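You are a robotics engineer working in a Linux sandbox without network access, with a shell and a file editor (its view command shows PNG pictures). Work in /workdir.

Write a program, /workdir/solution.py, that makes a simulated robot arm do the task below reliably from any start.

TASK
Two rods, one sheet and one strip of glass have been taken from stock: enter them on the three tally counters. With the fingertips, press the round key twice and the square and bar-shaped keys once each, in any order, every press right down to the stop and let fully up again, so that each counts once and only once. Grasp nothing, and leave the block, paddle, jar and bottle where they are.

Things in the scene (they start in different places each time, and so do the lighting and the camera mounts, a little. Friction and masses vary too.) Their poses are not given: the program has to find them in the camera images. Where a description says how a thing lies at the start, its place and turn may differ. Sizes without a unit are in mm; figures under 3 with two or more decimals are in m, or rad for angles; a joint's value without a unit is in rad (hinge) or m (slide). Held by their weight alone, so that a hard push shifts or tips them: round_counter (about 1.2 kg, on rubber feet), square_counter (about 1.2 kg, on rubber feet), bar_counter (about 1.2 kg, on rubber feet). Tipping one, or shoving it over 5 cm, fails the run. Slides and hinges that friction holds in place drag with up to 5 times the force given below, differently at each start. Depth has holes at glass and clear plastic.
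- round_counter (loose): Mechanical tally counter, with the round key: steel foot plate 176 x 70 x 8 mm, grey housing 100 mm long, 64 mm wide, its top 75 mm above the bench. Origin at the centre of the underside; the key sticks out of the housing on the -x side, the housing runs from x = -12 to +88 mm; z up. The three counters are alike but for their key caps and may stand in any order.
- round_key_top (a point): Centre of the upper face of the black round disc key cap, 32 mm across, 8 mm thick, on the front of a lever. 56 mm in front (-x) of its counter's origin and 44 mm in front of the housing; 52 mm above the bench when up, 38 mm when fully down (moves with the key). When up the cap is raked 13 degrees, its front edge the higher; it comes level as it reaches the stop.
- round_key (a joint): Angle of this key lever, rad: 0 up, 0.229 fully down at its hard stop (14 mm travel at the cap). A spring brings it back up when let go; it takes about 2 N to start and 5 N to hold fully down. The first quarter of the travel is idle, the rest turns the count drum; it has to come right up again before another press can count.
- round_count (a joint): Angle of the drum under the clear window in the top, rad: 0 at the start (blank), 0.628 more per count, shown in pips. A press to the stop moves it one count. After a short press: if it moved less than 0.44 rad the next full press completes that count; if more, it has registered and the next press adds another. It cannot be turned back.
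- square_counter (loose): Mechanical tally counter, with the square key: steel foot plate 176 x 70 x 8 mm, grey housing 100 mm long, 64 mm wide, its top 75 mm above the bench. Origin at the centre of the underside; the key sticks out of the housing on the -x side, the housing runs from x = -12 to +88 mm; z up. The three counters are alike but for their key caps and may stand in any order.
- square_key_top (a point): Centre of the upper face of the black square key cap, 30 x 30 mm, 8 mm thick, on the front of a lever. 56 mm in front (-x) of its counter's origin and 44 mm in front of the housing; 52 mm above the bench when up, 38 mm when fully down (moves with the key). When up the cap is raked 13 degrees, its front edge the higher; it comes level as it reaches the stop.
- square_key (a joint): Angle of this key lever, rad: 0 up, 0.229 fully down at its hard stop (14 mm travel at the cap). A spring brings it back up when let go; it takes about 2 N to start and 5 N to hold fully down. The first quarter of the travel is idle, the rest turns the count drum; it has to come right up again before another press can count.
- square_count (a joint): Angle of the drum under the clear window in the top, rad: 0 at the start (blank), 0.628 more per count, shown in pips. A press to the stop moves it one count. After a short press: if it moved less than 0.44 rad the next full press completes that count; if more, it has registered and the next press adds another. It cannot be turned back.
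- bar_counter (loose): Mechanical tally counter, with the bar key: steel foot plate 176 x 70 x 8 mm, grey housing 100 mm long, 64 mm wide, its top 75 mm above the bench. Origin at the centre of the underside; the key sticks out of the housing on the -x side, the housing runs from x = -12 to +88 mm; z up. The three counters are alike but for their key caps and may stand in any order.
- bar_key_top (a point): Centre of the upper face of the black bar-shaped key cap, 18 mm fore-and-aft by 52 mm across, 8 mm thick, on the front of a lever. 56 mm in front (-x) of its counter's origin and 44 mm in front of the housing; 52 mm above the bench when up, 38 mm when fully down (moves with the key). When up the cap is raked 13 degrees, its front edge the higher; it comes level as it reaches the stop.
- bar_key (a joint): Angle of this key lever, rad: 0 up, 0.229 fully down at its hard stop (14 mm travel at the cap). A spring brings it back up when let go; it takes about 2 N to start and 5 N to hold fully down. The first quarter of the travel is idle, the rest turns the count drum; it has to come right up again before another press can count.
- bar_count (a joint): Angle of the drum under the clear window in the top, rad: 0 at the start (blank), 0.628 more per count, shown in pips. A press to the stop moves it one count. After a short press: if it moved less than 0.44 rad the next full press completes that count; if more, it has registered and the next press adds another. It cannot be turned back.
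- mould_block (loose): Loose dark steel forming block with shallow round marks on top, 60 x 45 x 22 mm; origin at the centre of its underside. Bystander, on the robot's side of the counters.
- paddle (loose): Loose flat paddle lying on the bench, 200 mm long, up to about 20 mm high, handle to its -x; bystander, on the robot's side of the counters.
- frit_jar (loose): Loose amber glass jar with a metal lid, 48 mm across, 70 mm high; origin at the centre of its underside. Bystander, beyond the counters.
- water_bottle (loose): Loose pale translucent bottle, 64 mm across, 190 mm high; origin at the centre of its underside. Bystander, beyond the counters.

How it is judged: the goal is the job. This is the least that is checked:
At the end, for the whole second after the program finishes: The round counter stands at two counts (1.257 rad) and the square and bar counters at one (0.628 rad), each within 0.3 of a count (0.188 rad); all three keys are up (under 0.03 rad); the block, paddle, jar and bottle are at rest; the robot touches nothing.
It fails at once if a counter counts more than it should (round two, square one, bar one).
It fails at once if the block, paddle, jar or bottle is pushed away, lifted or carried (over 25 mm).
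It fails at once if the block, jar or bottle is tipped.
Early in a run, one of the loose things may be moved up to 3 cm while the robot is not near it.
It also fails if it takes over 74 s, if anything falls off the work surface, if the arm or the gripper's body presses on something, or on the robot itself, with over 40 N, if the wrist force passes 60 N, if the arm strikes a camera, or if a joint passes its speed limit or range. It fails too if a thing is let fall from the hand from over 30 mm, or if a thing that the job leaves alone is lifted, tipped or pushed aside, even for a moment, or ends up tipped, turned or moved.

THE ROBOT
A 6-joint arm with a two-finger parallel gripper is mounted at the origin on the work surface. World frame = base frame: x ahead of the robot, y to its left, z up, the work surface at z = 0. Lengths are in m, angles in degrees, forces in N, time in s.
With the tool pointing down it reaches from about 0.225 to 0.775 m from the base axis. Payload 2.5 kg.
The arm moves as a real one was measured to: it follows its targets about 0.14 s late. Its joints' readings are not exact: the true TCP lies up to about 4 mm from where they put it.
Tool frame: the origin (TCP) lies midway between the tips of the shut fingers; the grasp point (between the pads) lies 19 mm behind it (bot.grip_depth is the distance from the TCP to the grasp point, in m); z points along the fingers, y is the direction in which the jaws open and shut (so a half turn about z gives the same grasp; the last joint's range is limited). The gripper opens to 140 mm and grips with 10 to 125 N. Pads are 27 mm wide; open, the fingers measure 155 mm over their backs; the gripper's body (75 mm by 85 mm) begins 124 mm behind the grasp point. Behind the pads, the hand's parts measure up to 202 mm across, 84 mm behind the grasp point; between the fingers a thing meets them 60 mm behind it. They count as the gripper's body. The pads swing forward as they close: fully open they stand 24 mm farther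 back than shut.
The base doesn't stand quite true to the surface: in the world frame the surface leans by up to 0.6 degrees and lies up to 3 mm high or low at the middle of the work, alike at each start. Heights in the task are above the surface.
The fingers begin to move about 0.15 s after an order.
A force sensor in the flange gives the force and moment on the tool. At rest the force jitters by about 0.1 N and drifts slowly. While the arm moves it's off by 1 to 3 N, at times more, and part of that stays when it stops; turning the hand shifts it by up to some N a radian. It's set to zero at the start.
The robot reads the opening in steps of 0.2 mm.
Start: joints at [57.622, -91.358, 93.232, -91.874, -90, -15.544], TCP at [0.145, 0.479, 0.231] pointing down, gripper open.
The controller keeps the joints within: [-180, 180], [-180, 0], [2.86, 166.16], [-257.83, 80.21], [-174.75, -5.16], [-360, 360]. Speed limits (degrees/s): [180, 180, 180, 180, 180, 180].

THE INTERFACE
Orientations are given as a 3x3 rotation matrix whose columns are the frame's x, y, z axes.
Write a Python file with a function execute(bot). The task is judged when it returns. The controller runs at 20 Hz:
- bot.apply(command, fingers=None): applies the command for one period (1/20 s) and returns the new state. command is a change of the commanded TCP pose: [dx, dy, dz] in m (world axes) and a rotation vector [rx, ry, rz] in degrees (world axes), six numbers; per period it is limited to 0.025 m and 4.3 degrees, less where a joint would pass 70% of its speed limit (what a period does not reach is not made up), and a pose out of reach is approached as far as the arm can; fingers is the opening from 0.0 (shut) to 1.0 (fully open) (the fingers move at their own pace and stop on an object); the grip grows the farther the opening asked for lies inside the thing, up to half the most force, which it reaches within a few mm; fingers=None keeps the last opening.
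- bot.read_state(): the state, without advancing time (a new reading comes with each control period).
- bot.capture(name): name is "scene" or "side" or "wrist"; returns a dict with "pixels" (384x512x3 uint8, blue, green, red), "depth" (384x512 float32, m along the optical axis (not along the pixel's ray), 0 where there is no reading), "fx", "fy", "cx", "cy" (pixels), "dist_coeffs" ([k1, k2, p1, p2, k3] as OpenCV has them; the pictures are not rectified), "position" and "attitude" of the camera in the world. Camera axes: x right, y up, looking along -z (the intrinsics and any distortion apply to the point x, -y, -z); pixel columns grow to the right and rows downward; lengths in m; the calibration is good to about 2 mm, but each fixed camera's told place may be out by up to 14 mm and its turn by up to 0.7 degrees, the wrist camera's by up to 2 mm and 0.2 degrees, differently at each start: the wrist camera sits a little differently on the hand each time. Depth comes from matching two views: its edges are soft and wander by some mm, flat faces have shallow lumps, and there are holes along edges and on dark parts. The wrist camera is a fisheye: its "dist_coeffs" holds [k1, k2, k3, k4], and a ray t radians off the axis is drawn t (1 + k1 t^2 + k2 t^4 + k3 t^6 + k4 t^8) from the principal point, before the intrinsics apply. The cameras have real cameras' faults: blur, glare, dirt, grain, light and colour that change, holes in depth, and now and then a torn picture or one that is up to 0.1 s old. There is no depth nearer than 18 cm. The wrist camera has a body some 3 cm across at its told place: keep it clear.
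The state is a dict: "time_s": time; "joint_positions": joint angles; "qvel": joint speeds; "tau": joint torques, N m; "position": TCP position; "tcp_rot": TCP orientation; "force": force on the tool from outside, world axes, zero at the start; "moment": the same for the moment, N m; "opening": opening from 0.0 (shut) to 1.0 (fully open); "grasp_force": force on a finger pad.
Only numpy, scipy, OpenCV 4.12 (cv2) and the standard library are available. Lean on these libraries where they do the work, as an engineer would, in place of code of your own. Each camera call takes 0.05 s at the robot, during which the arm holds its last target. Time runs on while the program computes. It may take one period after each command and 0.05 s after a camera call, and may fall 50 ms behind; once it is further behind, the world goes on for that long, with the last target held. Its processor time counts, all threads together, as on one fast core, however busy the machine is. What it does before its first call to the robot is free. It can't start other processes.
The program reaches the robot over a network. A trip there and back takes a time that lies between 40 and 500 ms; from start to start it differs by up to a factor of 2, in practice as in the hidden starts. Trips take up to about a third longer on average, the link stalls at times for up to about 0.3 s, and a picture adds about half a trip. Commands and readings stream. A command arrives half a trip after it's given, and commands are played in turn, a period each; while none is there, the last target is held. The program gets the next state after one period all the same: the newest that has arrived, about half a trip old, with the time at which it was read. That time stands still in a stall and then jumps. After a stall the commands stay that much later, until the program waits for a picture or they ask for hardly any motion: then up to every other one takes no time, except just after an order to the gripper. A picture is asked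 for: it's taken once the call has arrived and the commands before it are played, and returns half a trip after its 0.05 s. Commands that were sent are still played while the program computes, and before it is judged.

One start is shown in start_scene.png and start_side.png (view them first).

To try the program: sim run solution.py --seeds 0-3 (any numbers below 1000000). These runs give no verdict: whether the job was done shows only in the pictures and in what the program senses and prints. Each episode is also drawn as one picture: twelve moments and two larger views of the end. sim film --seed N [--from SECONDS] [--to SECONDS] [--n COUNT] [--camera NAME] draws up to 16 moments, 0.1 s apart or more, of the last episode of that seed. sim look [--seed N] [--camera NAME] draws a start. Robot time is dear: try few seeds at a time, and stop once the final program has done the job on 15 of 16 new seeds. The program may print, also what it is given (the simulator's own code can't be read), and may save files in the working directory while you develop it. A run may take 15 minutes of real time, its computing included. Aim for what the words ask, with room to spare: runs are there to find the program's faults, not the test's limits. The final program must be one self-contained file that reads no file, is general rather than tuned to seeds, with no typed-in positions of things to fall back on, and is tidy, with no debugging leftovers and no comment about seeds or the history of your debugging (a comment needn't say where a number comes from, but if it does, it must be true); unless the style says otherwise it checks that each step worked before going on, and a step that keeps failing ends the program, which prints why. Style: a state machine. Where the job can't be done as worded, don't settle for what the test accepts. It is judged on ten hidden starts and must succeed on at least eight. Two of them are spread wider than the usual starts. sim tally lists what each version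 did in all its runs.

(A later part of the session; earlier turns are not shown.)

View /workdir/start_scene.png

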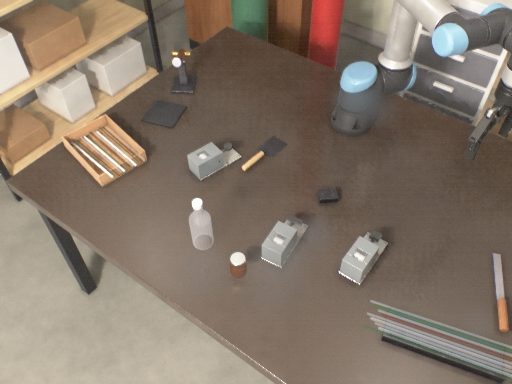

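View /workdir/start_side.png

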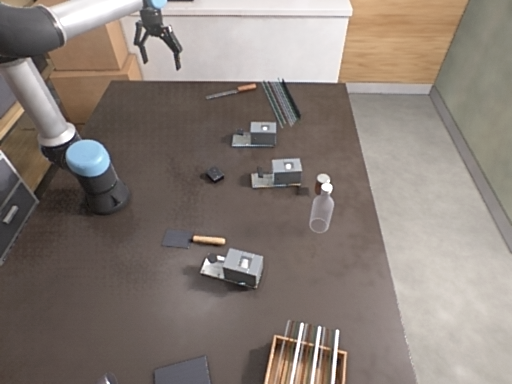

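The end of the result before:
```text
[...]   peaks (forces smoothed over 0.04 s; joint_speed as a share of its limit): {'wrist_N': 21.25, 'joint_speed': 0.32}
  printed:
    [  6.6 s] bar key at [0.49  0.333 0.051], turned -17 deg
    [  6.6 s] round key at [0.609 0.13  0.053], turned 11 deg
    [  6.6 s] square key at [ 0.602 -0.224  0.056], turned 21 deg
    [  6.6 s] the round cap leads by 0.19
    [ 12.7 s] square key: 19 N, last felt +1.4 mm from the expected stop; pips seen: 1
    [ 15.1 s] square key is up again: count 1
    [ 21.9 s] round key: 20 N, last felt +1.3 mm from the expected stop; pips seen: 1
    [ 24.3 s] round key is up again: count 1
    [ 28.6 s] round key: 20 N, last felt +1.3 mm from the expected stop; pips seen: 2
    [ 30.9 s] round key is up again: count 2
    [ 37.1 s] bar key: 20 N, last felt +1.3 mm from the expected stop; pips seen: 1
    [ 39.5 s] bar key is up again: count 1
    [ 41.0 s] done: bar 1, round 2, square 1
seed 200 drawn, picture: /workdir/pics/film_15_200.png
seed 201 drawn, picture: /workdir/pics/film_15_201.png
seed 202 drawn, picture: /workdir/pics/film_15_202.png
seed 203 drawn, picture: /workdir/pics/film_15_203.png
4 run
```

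```bash
cd /workdir; for t in 11.6 21.0 36.0; do sim film --seed 200 --from $t --to $t --n 1 --camera wrist; done; ls -t pics | head -4; python3 -c "
import cv2,glob,os
for f in sorted(glob.glob('pics/*'),key=os.path.getmtime)[-4:]: print(f,cv2.imread(f).shape)"
```

View /workdir/pics/film_15_200.png

```text
picture: /workdir/pics/part_0_200.png
picture: /workdir/pics/part_1_200.png
picture: /workdir/pics/part_2_200.png
part_2_200.png
part_1_200.png
part_0_200.png
film_15_203.png
pics/film_15_203.png (1125, 1200, 3)
pics/part_0_200.png (450, 1200, 3)
pics/part_1_200.png (450, 1200, 3)
pics/part_2_200.png (450, 1200, 3)
```

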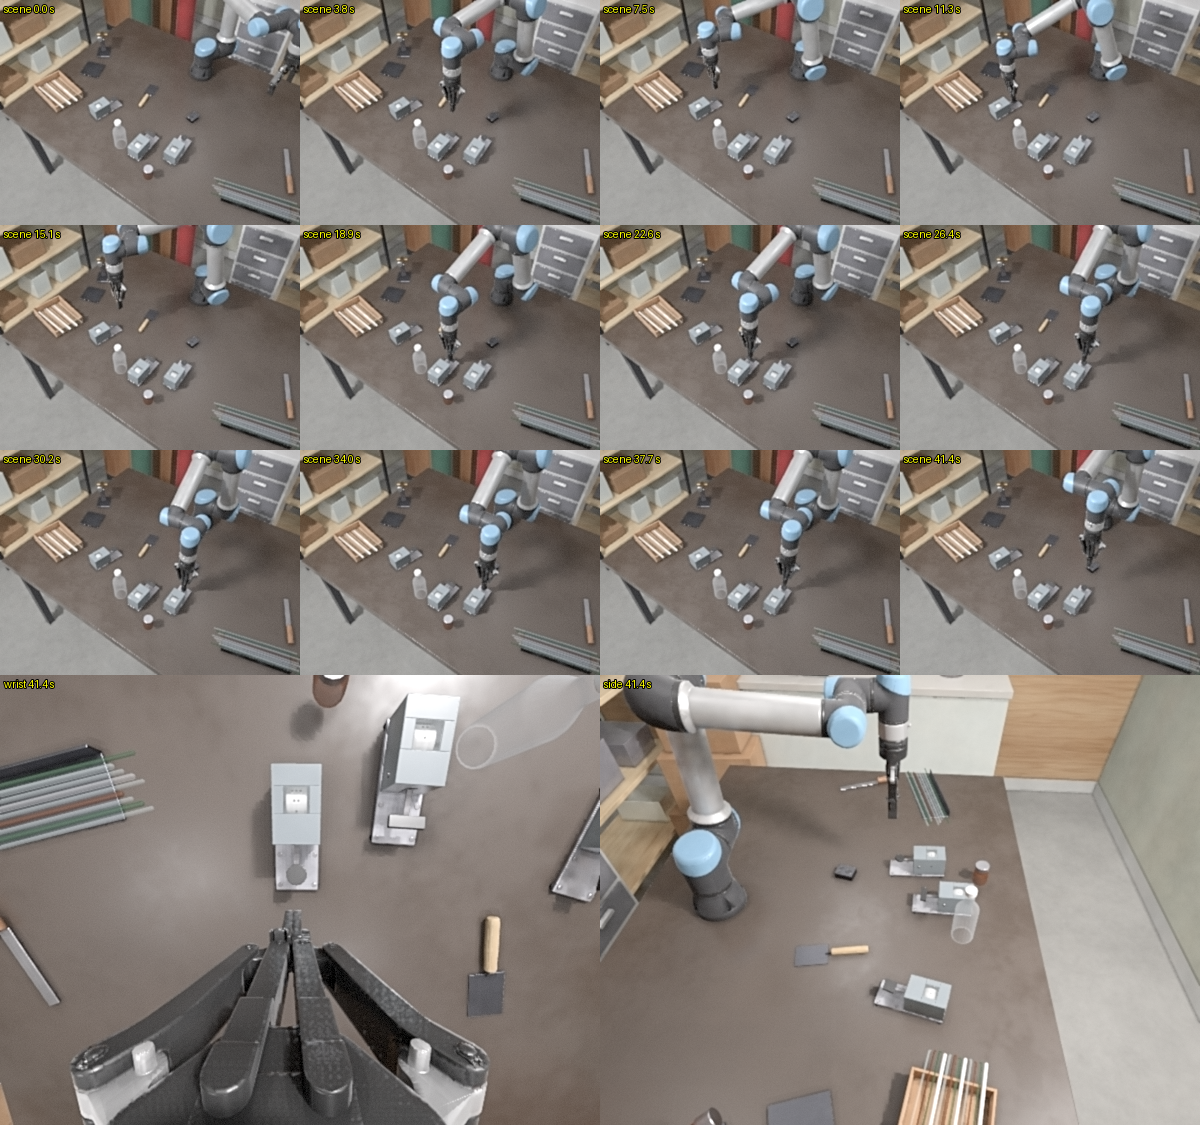

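```bash
cd /workdir; python3 -c "
import cv2,numpy as np
cv2.imwrite('m.png',np.hstack([cv2.imread(f'pics/part_{i}_200.png')[:330,150:450] for i in range(3)]))"
```

View /workdir/m.png

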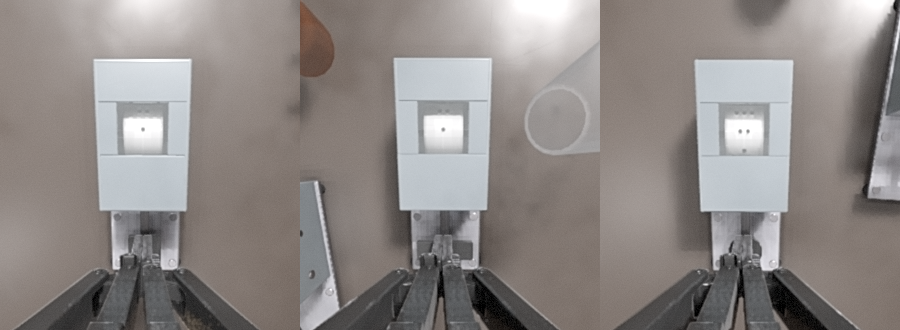

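```bash
cd /workdir; sim run solution.py --seeds 204-209 | grep -v "is up again"
```

```text
seed 204: ran (39.89 s, 0.07 s of it while the program computed)
  peaks (forces smoothed over 0.04 s; joint_speed as a share of its limit): {'wrist_N': 25.09, 'joint_speed': 0.2}
  printed:
    [  5.1 s] square key at [0.553 0.244 0.052], turned 1 deg
    [  5.1 s] round key at [0.529 0.038 0.053], turned -6 deg
    [  5.1 s] bar key at [ 0.598 -0.118  0.055], turned -25 deg
    [  5.1 s] the round cap leads by 0.18
    [ 11.2 s] bar key: 21 N, last felt +0.6 mm from the expected stop; pips seen: 1
    [ 19.7 s] round key: 23 N, last felt +0.7 mm from the expected stop; pips seen: 1
    [ 26.2 s] round key: 21 N, last felt +0.8 mm from the expected stop; pips seen: 2
    [ 34.8 s] square key: 21 N, last felt +0.8 mm from the expected stop; pips seen: 1
    [ 38.5 s] done: square 1, round 2, bar 1
seed 205: ran (42.55 s, 0.08 s of it while the program computed)
  peaks (forces smoothed over 0.04 s; joint_speed as a share of its limit): {'wrist_N': 24.01, 'joint_speed': 0.36}
  printed:
    [  6.1 s] square key at [0.457 0.34  0.055], turned -17 deg
    [  6.1 s] bar key at [0.525 0.063 0.057], turned 17 deg
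    [  6.1 s] round key at [ 0.549 -0.1    0.058], turned -9 deg
    [  6.1 s] the round cap leads by 0.16
    [ 12.8 s] round key: 20 N, last felt -2.4 mm from the expected stop; pips seen: 1
    [ 19.6 s] round key: 23 N, last felt -2.5 mm from the expected stop; pips seen: 2
    [ 28.5 s] bar key: 21 N, last felt -2.5 mm from the expected stop; pips seen: 1
    [ 37.4 s] square key: 19 N, last felt -2.3 mm from the expected stop; pips seen: 1
    [ 41.2 s] done: square 1, bar 1, round 2
seed 206: ran (41.32 s, 0.19 s of it while the program computed)
  peaks (forces smoothed over 0.04 s; joint_speed as a share of its limit): {'wrist_N': 27.71, 'joint_speed': 0.27}
  printed:
    [  5.9 s] square key at [0.508 0.166 0.054], turned 21 deg
    [  5.9 s] round key at [ 0.517 -0.006  0.055], turned 16 deg
    [  5.9 s] bar key at [ 0.553 -0.315  0.058], turned 35 deg
    [  5.9 s] the round cap leads by 0.20
    [ 12.1 s] bar key: 20 N, last felt -0.2 mm from the expected stop; pips seen: 1
    [ 21.1 s] round key: 20 N, last felt -0.3 mm from the expected stop; pips seen: 1
    [ 27.8 s] round key: 26 N, last felt -0.5 mm from the expected stop; pips seen: 2
    [ 36.2 s] square key: 21 N, last felt -0.2 mm from the expected stop; pips seen: 1
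    [ 40.0 s] done: square 1, round 2, bar 1
seed 207: ran (43.41 s, 0.07 s of it while the program computed)
  peaks (forces smoothed over 0.04 s; joint_speed as a share of its limit): {'wrist_N': 26.14, 'joint_speed': 0.24}
  printed:
    [  7.7 s] bar key at [0.443 0.179 0.053], turned -12 deg
    [  7.7 s] square key at [ 0.52  -0.012  0.055], turned -1 deg
    [  7.7 s] round key at [ 0.451 -0.256  0.057], turned -17 deg
    [  7.7 s] the round cap leads by 0.20
    [ 14.1 s] round key: 24 N, last felt -0.7 mm from the expected stop; pips seen: 1
    [ 20.6 s] round key: 24 N, last felt -0.7 mm from the expected stop; pips seen: 2
    [ 29.4 s] square key: 25 N, last felt -0.7 mm from the expected stop; pips seen: 1
    [ 38.3 s] bar key: 24 N, last felt -0.7 mm from the expected stop; pips seen: 1
    [ 42.1 s] done: bar 1, square 1, round 2
seed 208: ran (43.23 s)
  peaks (forces smoothed over 0.04 s; joint_speed as a share of its limit): {'wrist_N': 28.01, 'joint_speed': 0.48}
  printed:
    [  5.8 s] bar key at [0.458 0.186 0.054], turned 3 deg
    [  5.8 s] round key at [ 0.602 -0.03   0.057], turned -16 deg
    [  5.8 s] square key at [ 0.415 -0.226  0.058], turned 41 deg
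    [  5.8 s] the round cap leads by 0.18
    [ 12.7 s] square key: 26 N, last felt -1.7 mm from the expected stop; pips seen: 1
    [ 21.7 s] round key: 20 N, last felt -1.4 mm from the expected stop; pips seen: 1
    [ 28.4 s] round key: 20 N, last felt -1.4 mm from the expected stop; pips seen: 2
    [ 37.9 s] bar key: 24 N, last felt -1.8 mm from the expected stop; pips seen: 1
    [ 41.9 s] done: bar 1, round 2, square 1
seed 209: ran (42.93 s, 0.07 s of it while the program computed)
  peaks (forces smoothed over 0.04 s; joint_speed as a share of its limit): {'wrist_N': 25.3, 'joint_speed': 0.32}
  printed:
    [  6.4 s] bar key at [0.479 0.327 0.053], turned 2 deg
    [  6.4 s] square key at [ 0.554 -0.005  0.055], turned 31 deg
    [  6.4 s] round key at [ 0.539 -0.259  0.058], turned -27 deg
    [  6.4 s] the round cap leads by 0.18
    [ 13.0 s] round key: 21 N, last felt -0.7 mm from the expected stop; pips seen: 1
    [ 19.9 s] round key: 20 N, last felt -0.7 mm from the expected stop; pips seen: 2
    [ 28.7 s] square key: 24 N, last felt -0.9 mm from the expected stop; pips seen: 1
    [ 37.8 s] bar key: 20 N, last felt -0.8 mm from the expected stop; pips seen: 1
    [ 41.6 s] done: bar 1, square 1, round 2
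seed 204 drawn, picture: /workdir/pics/film_21_204.png
seed 205 drawn, picture: /workdir/pics/film_21_205.png
seed 206 drawn, picture: /workdir/pics/film_21_206.png
seed 207 drawn, picture: /workdir/pics/film_21_207.png
seed 208 drawn, picture: /workdir/pics/film_21_208.png
seed 209 drawn, picture: /workdir/pics/film_21_209.png
6 run
```

```bash
cd /workdir; sim run solution.py --seeds 210-215 | grep -v "is up again"; sim tally
python3 -c "
import cv2,glob,numpy as np
for k,seeds in enumerate((range(200,208),range(208,216))):
    t=[]
    for s in seeds:
        im=cv2.imread(glob.glob(f'pics/film_*_{s}.png')[0])
        a,b,c=im[0:225,0:300],im[225:450,0:300],im[450:675,900:1200]
        w=cv2.resize(im[675+70:675+230,240:360],(169,225))
        x=np.hstack([a[:,40:260],b[:,40:260],c[:,40:260],w]); cv2.putText(x,str(s),(5,215),0,0.6,(0,0,255),2); t.append(x)
    cv2.imwrite(f'e{k}.png',np.vstack([np.hstack(t[i:i+2]) for i in range(0,8,2)]))"
```

View /workdir/e0.png

View /workdir/e1.png

```text
seed 210: ran (43.98 s, 0.09 s of it while the program computed)
  peaks (forces smoothed over 0.04 s; joint_speed as a share of its limit): {'wrist_N': 24.05, 'joint_speed': 0.28}
  printed:
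    [  7.5 s] square key at [0.499 0.209 0.052], turned -4 deg
    [  7.5 s] round key at [0.556 0.032 0.053], turned 9 deg
    [  7.5 s] bar key at [ 0.444 -0.374  0.057], turned 15 deg
    [  7.5 s] the round cap leads by 0.18
    [ 13.6 s] bar key: 20 N, last felt +0.7 mm from the expected stop; pips seen: 1
    [ 23.1 s] round key: 22 N, last felt +0.7 mm from the expected stop; pips seen: 1
    [ 30.0 s] round key: 23 N, last felt +0.6 mm from the expected stop; pips seen: 2
    [ 38.8 s] square key: 22 N, last felt +0.7 mm from the expected stop; pips seen: 1
    [ 42.6 s] done: square 1, round 2, bar 1
seed 211: ran (42.05 s, 0.07 s of it while the program computed)
  peaks (forces smoothed over 0.04 s; joint_speed as a share of its limit): {'wrist_N': 26.29, 'joint_speed': 0.42}
  printed:
    [  5.6 s] round key at [0.416 0.215 0.054], turned 28 deg
    [  5.6 s] bar key at [ 0.446 -0.     0.056], turned -15 deg
    [  5.6 s] square key at [ 0.474 -0.249  0.058], turned 28 deg
    [  5.6 s] the round cap leads by 0.20
    [ 12.4 s] square key: 23 N, last felt -1.0 mm from the expected stop; pips seen: 1
    [ 21.3 s] bar key: 23 N, last felt -1.3 mm from the expected stop; pips seen: 1
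    [ 30.1 s] round key: 25 N, last felt -1.1 mm from the expected stop; pips seen: 1
    [ 36.8 s] round key: 23 N, last felt -1.1 mm from the expected stop; pips seen: 2
    [ 40.7 s] done: round 2, bar 1, square 1
seed 212: ran (42.53 s, 0.09 s of it while the program computed)
  peaks (forces smoothed over 0.04 s; joint_speed as a share of its limit): {'wrist_N': 24.73, 'joint_speed': 0.22}
  printed:
    [  6.0 s] bar key at [0.514 0.277 0.053], turned 36 deg
    [  6.0 s] round key at [ 0.467 -0.047  0.056], turned -12 deg
    [  6.0 s] square key at [ 0.398 -0.331  0.058], turned -14 deg
    [  6.0 s] the round cap leads by 0.15
    [ 12.4 s] square key: 21 N, last felt -1.0 mm from the expected stop; pips seen: 1
    [ 21.6 s] round key: 23 N, last felt -1.1 mm from the expected stop; pips seen: 1
    [ 28.3 s] round key: 23 N, last felt -1.2 mm from the expected stop; pips seen: 2
    [ 37.3 s] bar key: 21 N, last felt -1.1 mm from the expected stop; pips seen: 1
    [ 41.2 s] done: bar 1, round 2, square 1
seed 213: ran (41.8 s, 0.07 s of it while the program computed)
  peaks (forces smoothed over 0.04 s; joint_speed as a share of its limit): {'wrist_N': 23.87, 'joint_speed': 0.44}
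  printed:
    [  6.3 s] square key at [0.588 0.234 0.054], turned -11 deg
    [  6.3 s] bar key at [0.488 0.047 0.055], turned 34 deg
    [  6.3 s] round key at [ 0.546 -0.277  0.058], turned 3 deg
    [  6.3 s] the round cap leads by 0.18
    [ 12.7 s] round key: 20 N, last felt -0.5 mm from the expected stop; pips seen: 0
    [ 12.7 s] the window does not confirm this count; going by the stop that was felt
    [ 19.2 s] round key: 20 N, last felt -0.5 mm from the expected stop; pips seen: 1
    [ 19.2 s] the window does not confirm this count; going by the stop that was felt
    [ 28.0 s] bar key: 22 N, last felt -0.8 mm from the expected stop; pips seen: 0
    [ 28.0 s] the window does not confirm this count; going by the stop that was felt
    [ 36.7 s] square key: 21 N, last felt -0.5 mm from the expected stop; pips seen: 1
    [ 40.5 s] done: square 1, bar 1, round 2
seed 214: ran (40.87 s, 0.07 s of it while the program computed)
  peaks (forces smoothed over 0.04 s; joint_speed as a share of its limit): {'wrist_N': 23.8, 'joint_speed': 0.27}
  printed:
    [  5.7 s] bar key at [0.488 0.174 0.052], turned -11 deg
    [  5.7 s] square key at [0.5   0.043 0.053], turned -4 deg
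    [  5.7 s] round key at [ 0.427 -0.276  0.055], turned 7 deg
    [  5.7 s] the round cap leads by 0.19
    [ 11.7 s] round key: 21 N, last felt +0.9 mm from the expected stop; pips seen: 0
    [ 11.7 s] the window does not confirm this count; going by the stop that was felt
    [ 18.3 s] round key: 21 N, last felt +1.0 mm from the expected stop; pips seen: 0
    [ 18.3 s] the window does not confirm this count; going by the stop that was felt
    [ 27.3 s] square key: 22 N, last felt +1.0 mm from the expected stop; pips seen: 0
    [ 27.3 s] the window does not confirm this count; going by the stop that was felt
    [ 35.7 s] bar key: 22 N, last felt +0.7 mm from the expected stop; pips seen: 0
    [ 35.7 s] the window does not confirm this count; going by the stop that was felt
    [ 39.5 s] done: bar 1, square 1, round 2
seed 215: ran (43.03 s, 0.13 s of it while the program computed)
  peaks (forces smoothed over 0.04 s; joint_speed as a share of its limit): {'wrist_N': 22.86, 'joint_speed': 0.37}
  printed:
    [  6.3 s] round key at [0.552 0.256 0.052], turned 27 deg
    [  6.3 s] bar key at [ 0.475 -0.124  0.055], turned -31 deg
    [  6.3 s] square key at [ 0.538 -0.315  0.057], turned 12 deg
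    [  6.3 s] the round cap leads by 0.22
    [ 12.7 s] square key: 20 N, last felt +0.6 mm from the expected stop; pips seen: 1
    [ 21.6 s] bar key: 22 N, last felt +0.2 mm from the expected stop; pips seen: 1
    [ 30.8 s] round key: 20 N, last felt +0.5 mm from the expected stop; pips seen: 1
    [ 37.7 s] round key: 21 N, last felt +0.4 mm from the expected stop; pips seen: 2
    [ 41.6 s] done: round 2, bar 1, square 1
seed 210 drawn, picture: /workdir/pics/film_27_210.png
seed 211 drawn, picture: /workdir/pics/film_27_211.png
seed 212 drawn, picture: /workdir/pics/film_27_212.png
seed 213 drawn, picture: /workdir/pics/film_27_213.png
seed 214 drawn, picture: /workdir/pics/film_27_214.png
seed 215 drawn, picture: /workdir/pics/film_27_215.png
6 run
version 1, probe.py: 1 runs, on seeds 1; peak wrist force 1 N, highest fall 0 mm, largest shift of a thing to be left alone 0 mm
version 2, probe2.py: 1 runs, on seeds 1; peak wrist force 22 N, highest fall 0 mm, largest shift of a thing to be left alone 0 mm
version 3, dev.py: 3 runs, on seeds 2-4; peak wrist force 19 N, highest fall 0 mm, largest shift of a thing to be left alone 0 mm
version 4, dev2.py: 2 runs, on seeds 5-6; peak wrist force 24 N, highest fall 0 mm, largest shift of a thing to be left alone 0 mm
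version 5, solution.py: 4 runs, on seeds 100-103; peak wrist force 31 N, highest fall 0 mm, largest shift of a thing to be left alone 0 mm
version 6, solution.py as it stands: 16 runs, on seeds 200-215; peak wrist force 28 N, highest fall 0 mm, largest shift of a thing to be left alone 0 mm
```

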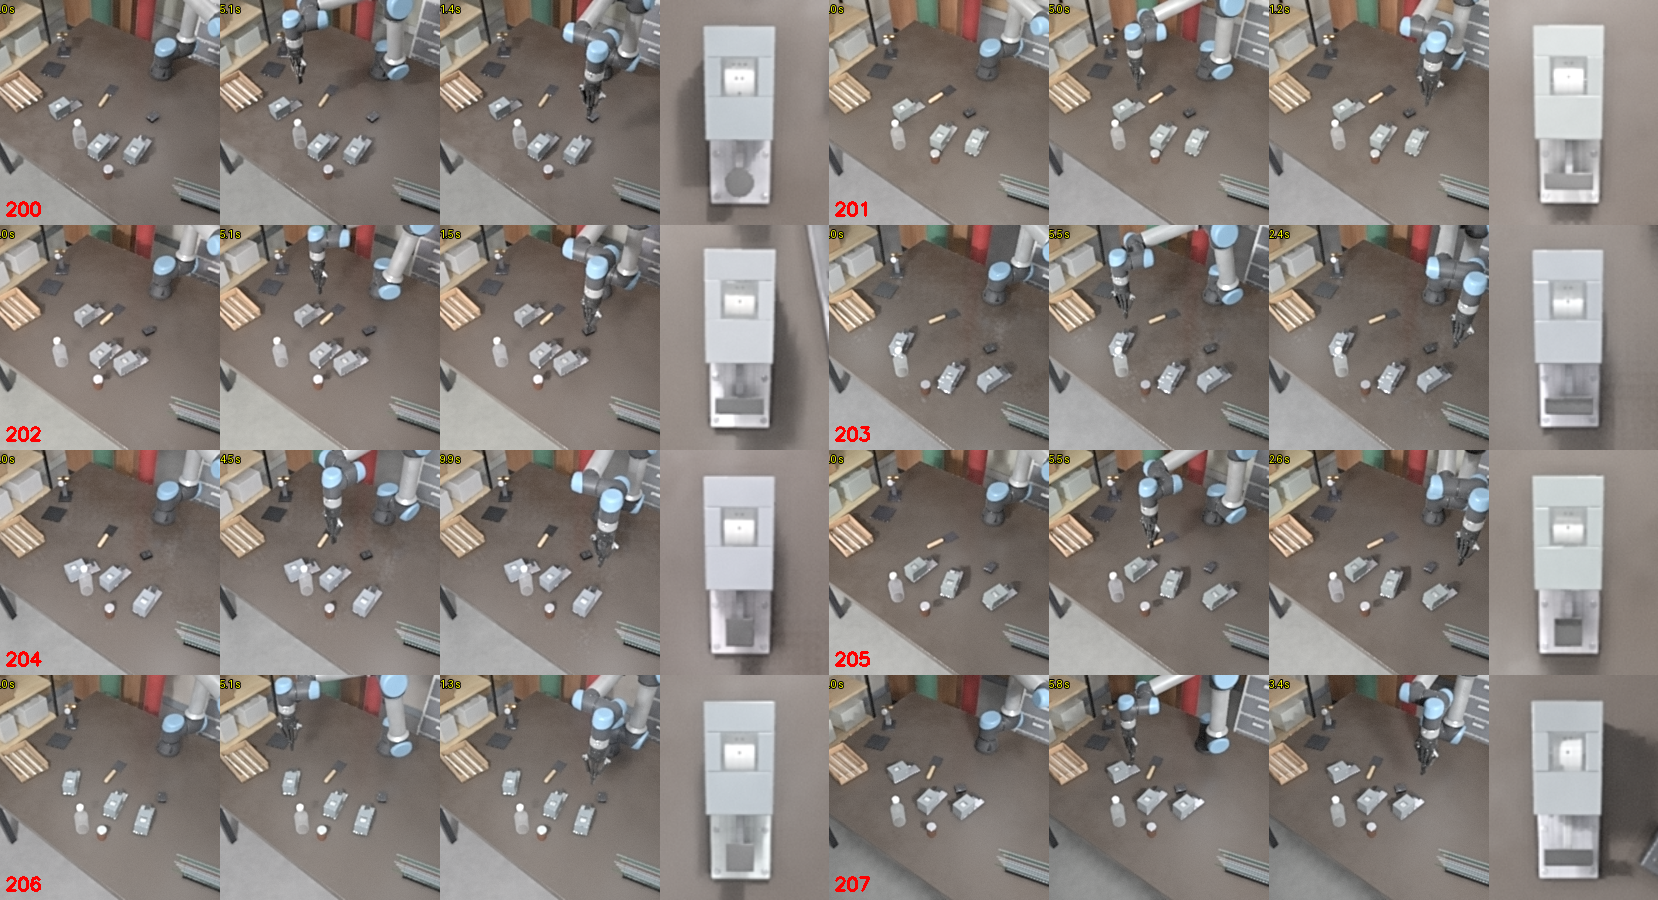

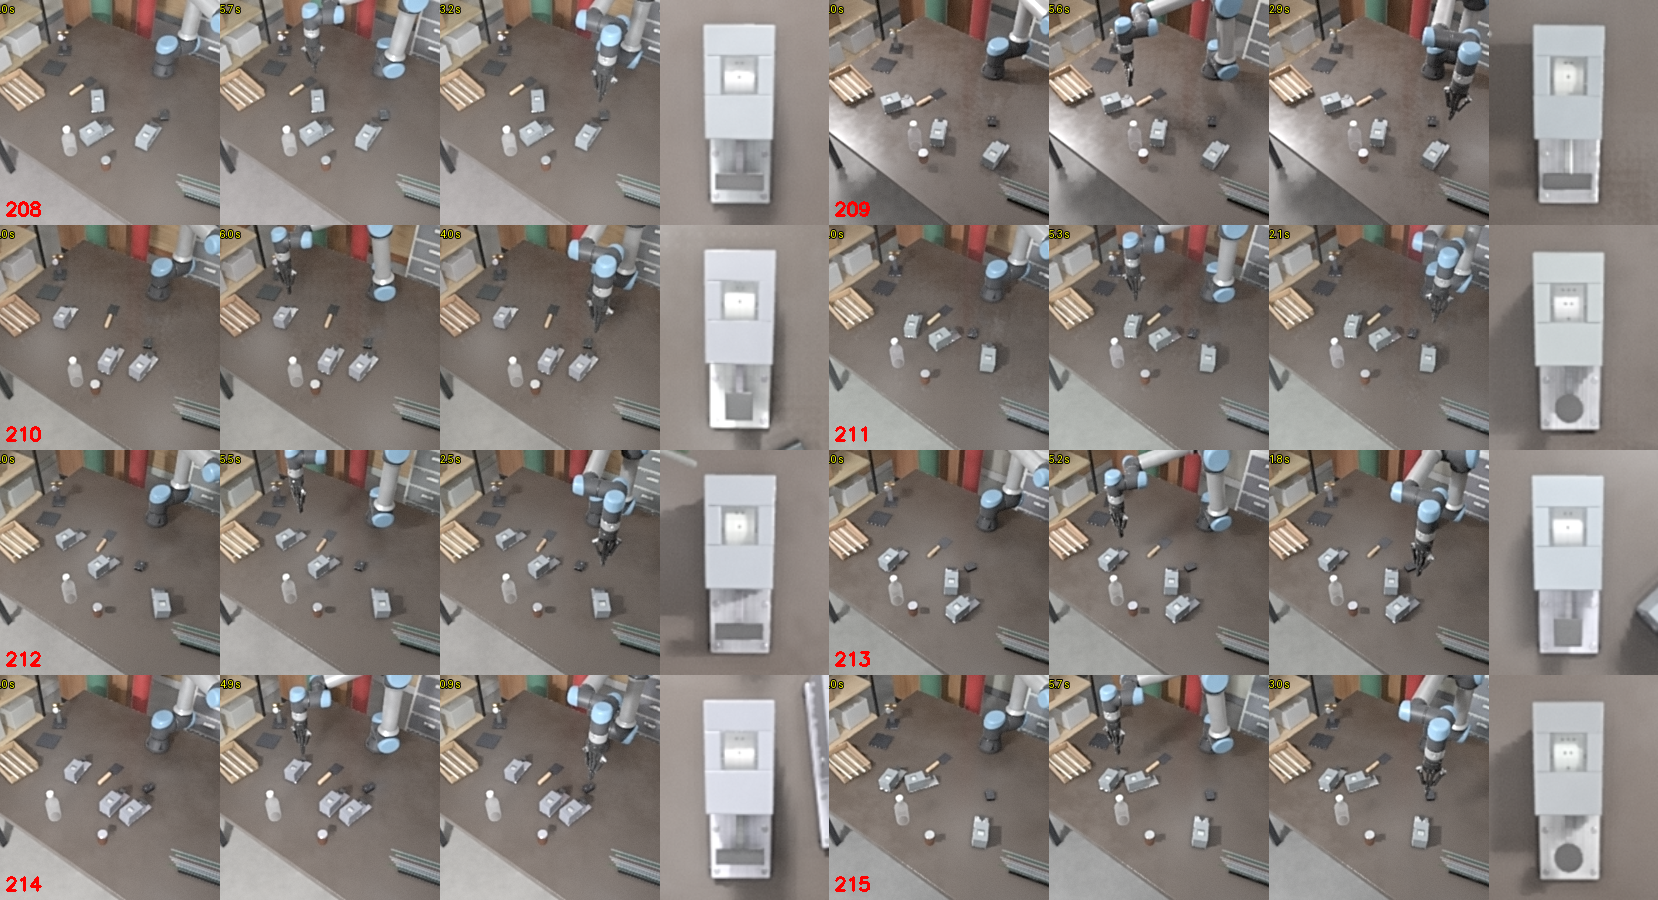

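```bash
cd /workdir; python3 - <<'EOF'
import subprocess,cv2,numpy as np
second={200:36.1,201:27.8,202:27.8,203:28.6,204:26.2,205:19.6,206:27.8,207:20.6,208:28.4,209:19.9,210:30.0,211:36.8,212:28.3,213:19.2,214:18.3,215:37.7}
jobs=[(s,t+2.2,'') for s,t in second.items()]+[(213,30.2,' bar'),(213,38.9,' sq'),(214,29.5,' sq'),(214,37.9,' bar'),(200,14.0,' sq')]
t=[]
for s,tt,n in jobs:
    o=subprocess.run(f'sim film --seed {s} --from {tt:.1f} --to {tt:.1f} --n 1 --camera wrist',shell=True,capture_output=True,text=True).stdout
    im=cv2.resize(cv2.imread(o.split()[-1])[0:240,225:375],None,fx=1.5,fy=1.5,interpolation=cv2.INTER_CUBIC); cv2.putText(im,f'{s}{n}',(3,352),0,0.6,(0,0,255),2); t.append(im)
cv2.imwrite('m.png',np.vstack([np.hstack(t[i:i+7]) for i in range(0,21,7)]))
EOF
grep -n -i -E "seed|pickle|open\(|debug" solution.py
```

View /workdir/m.png

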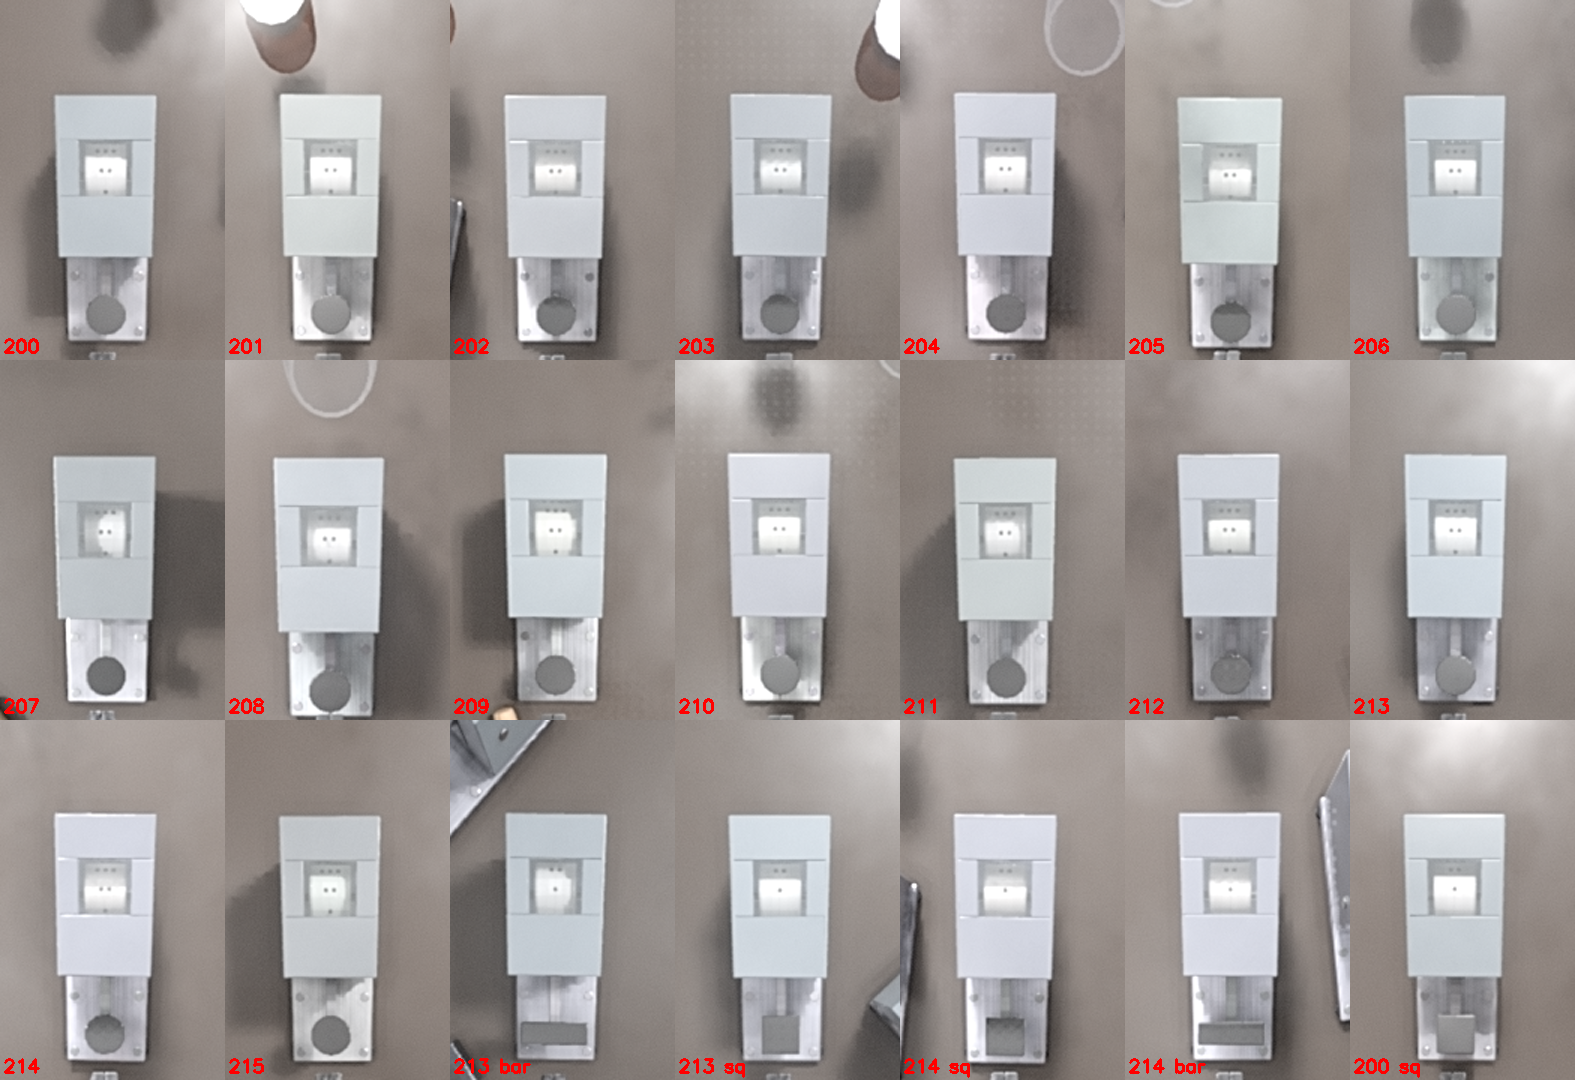

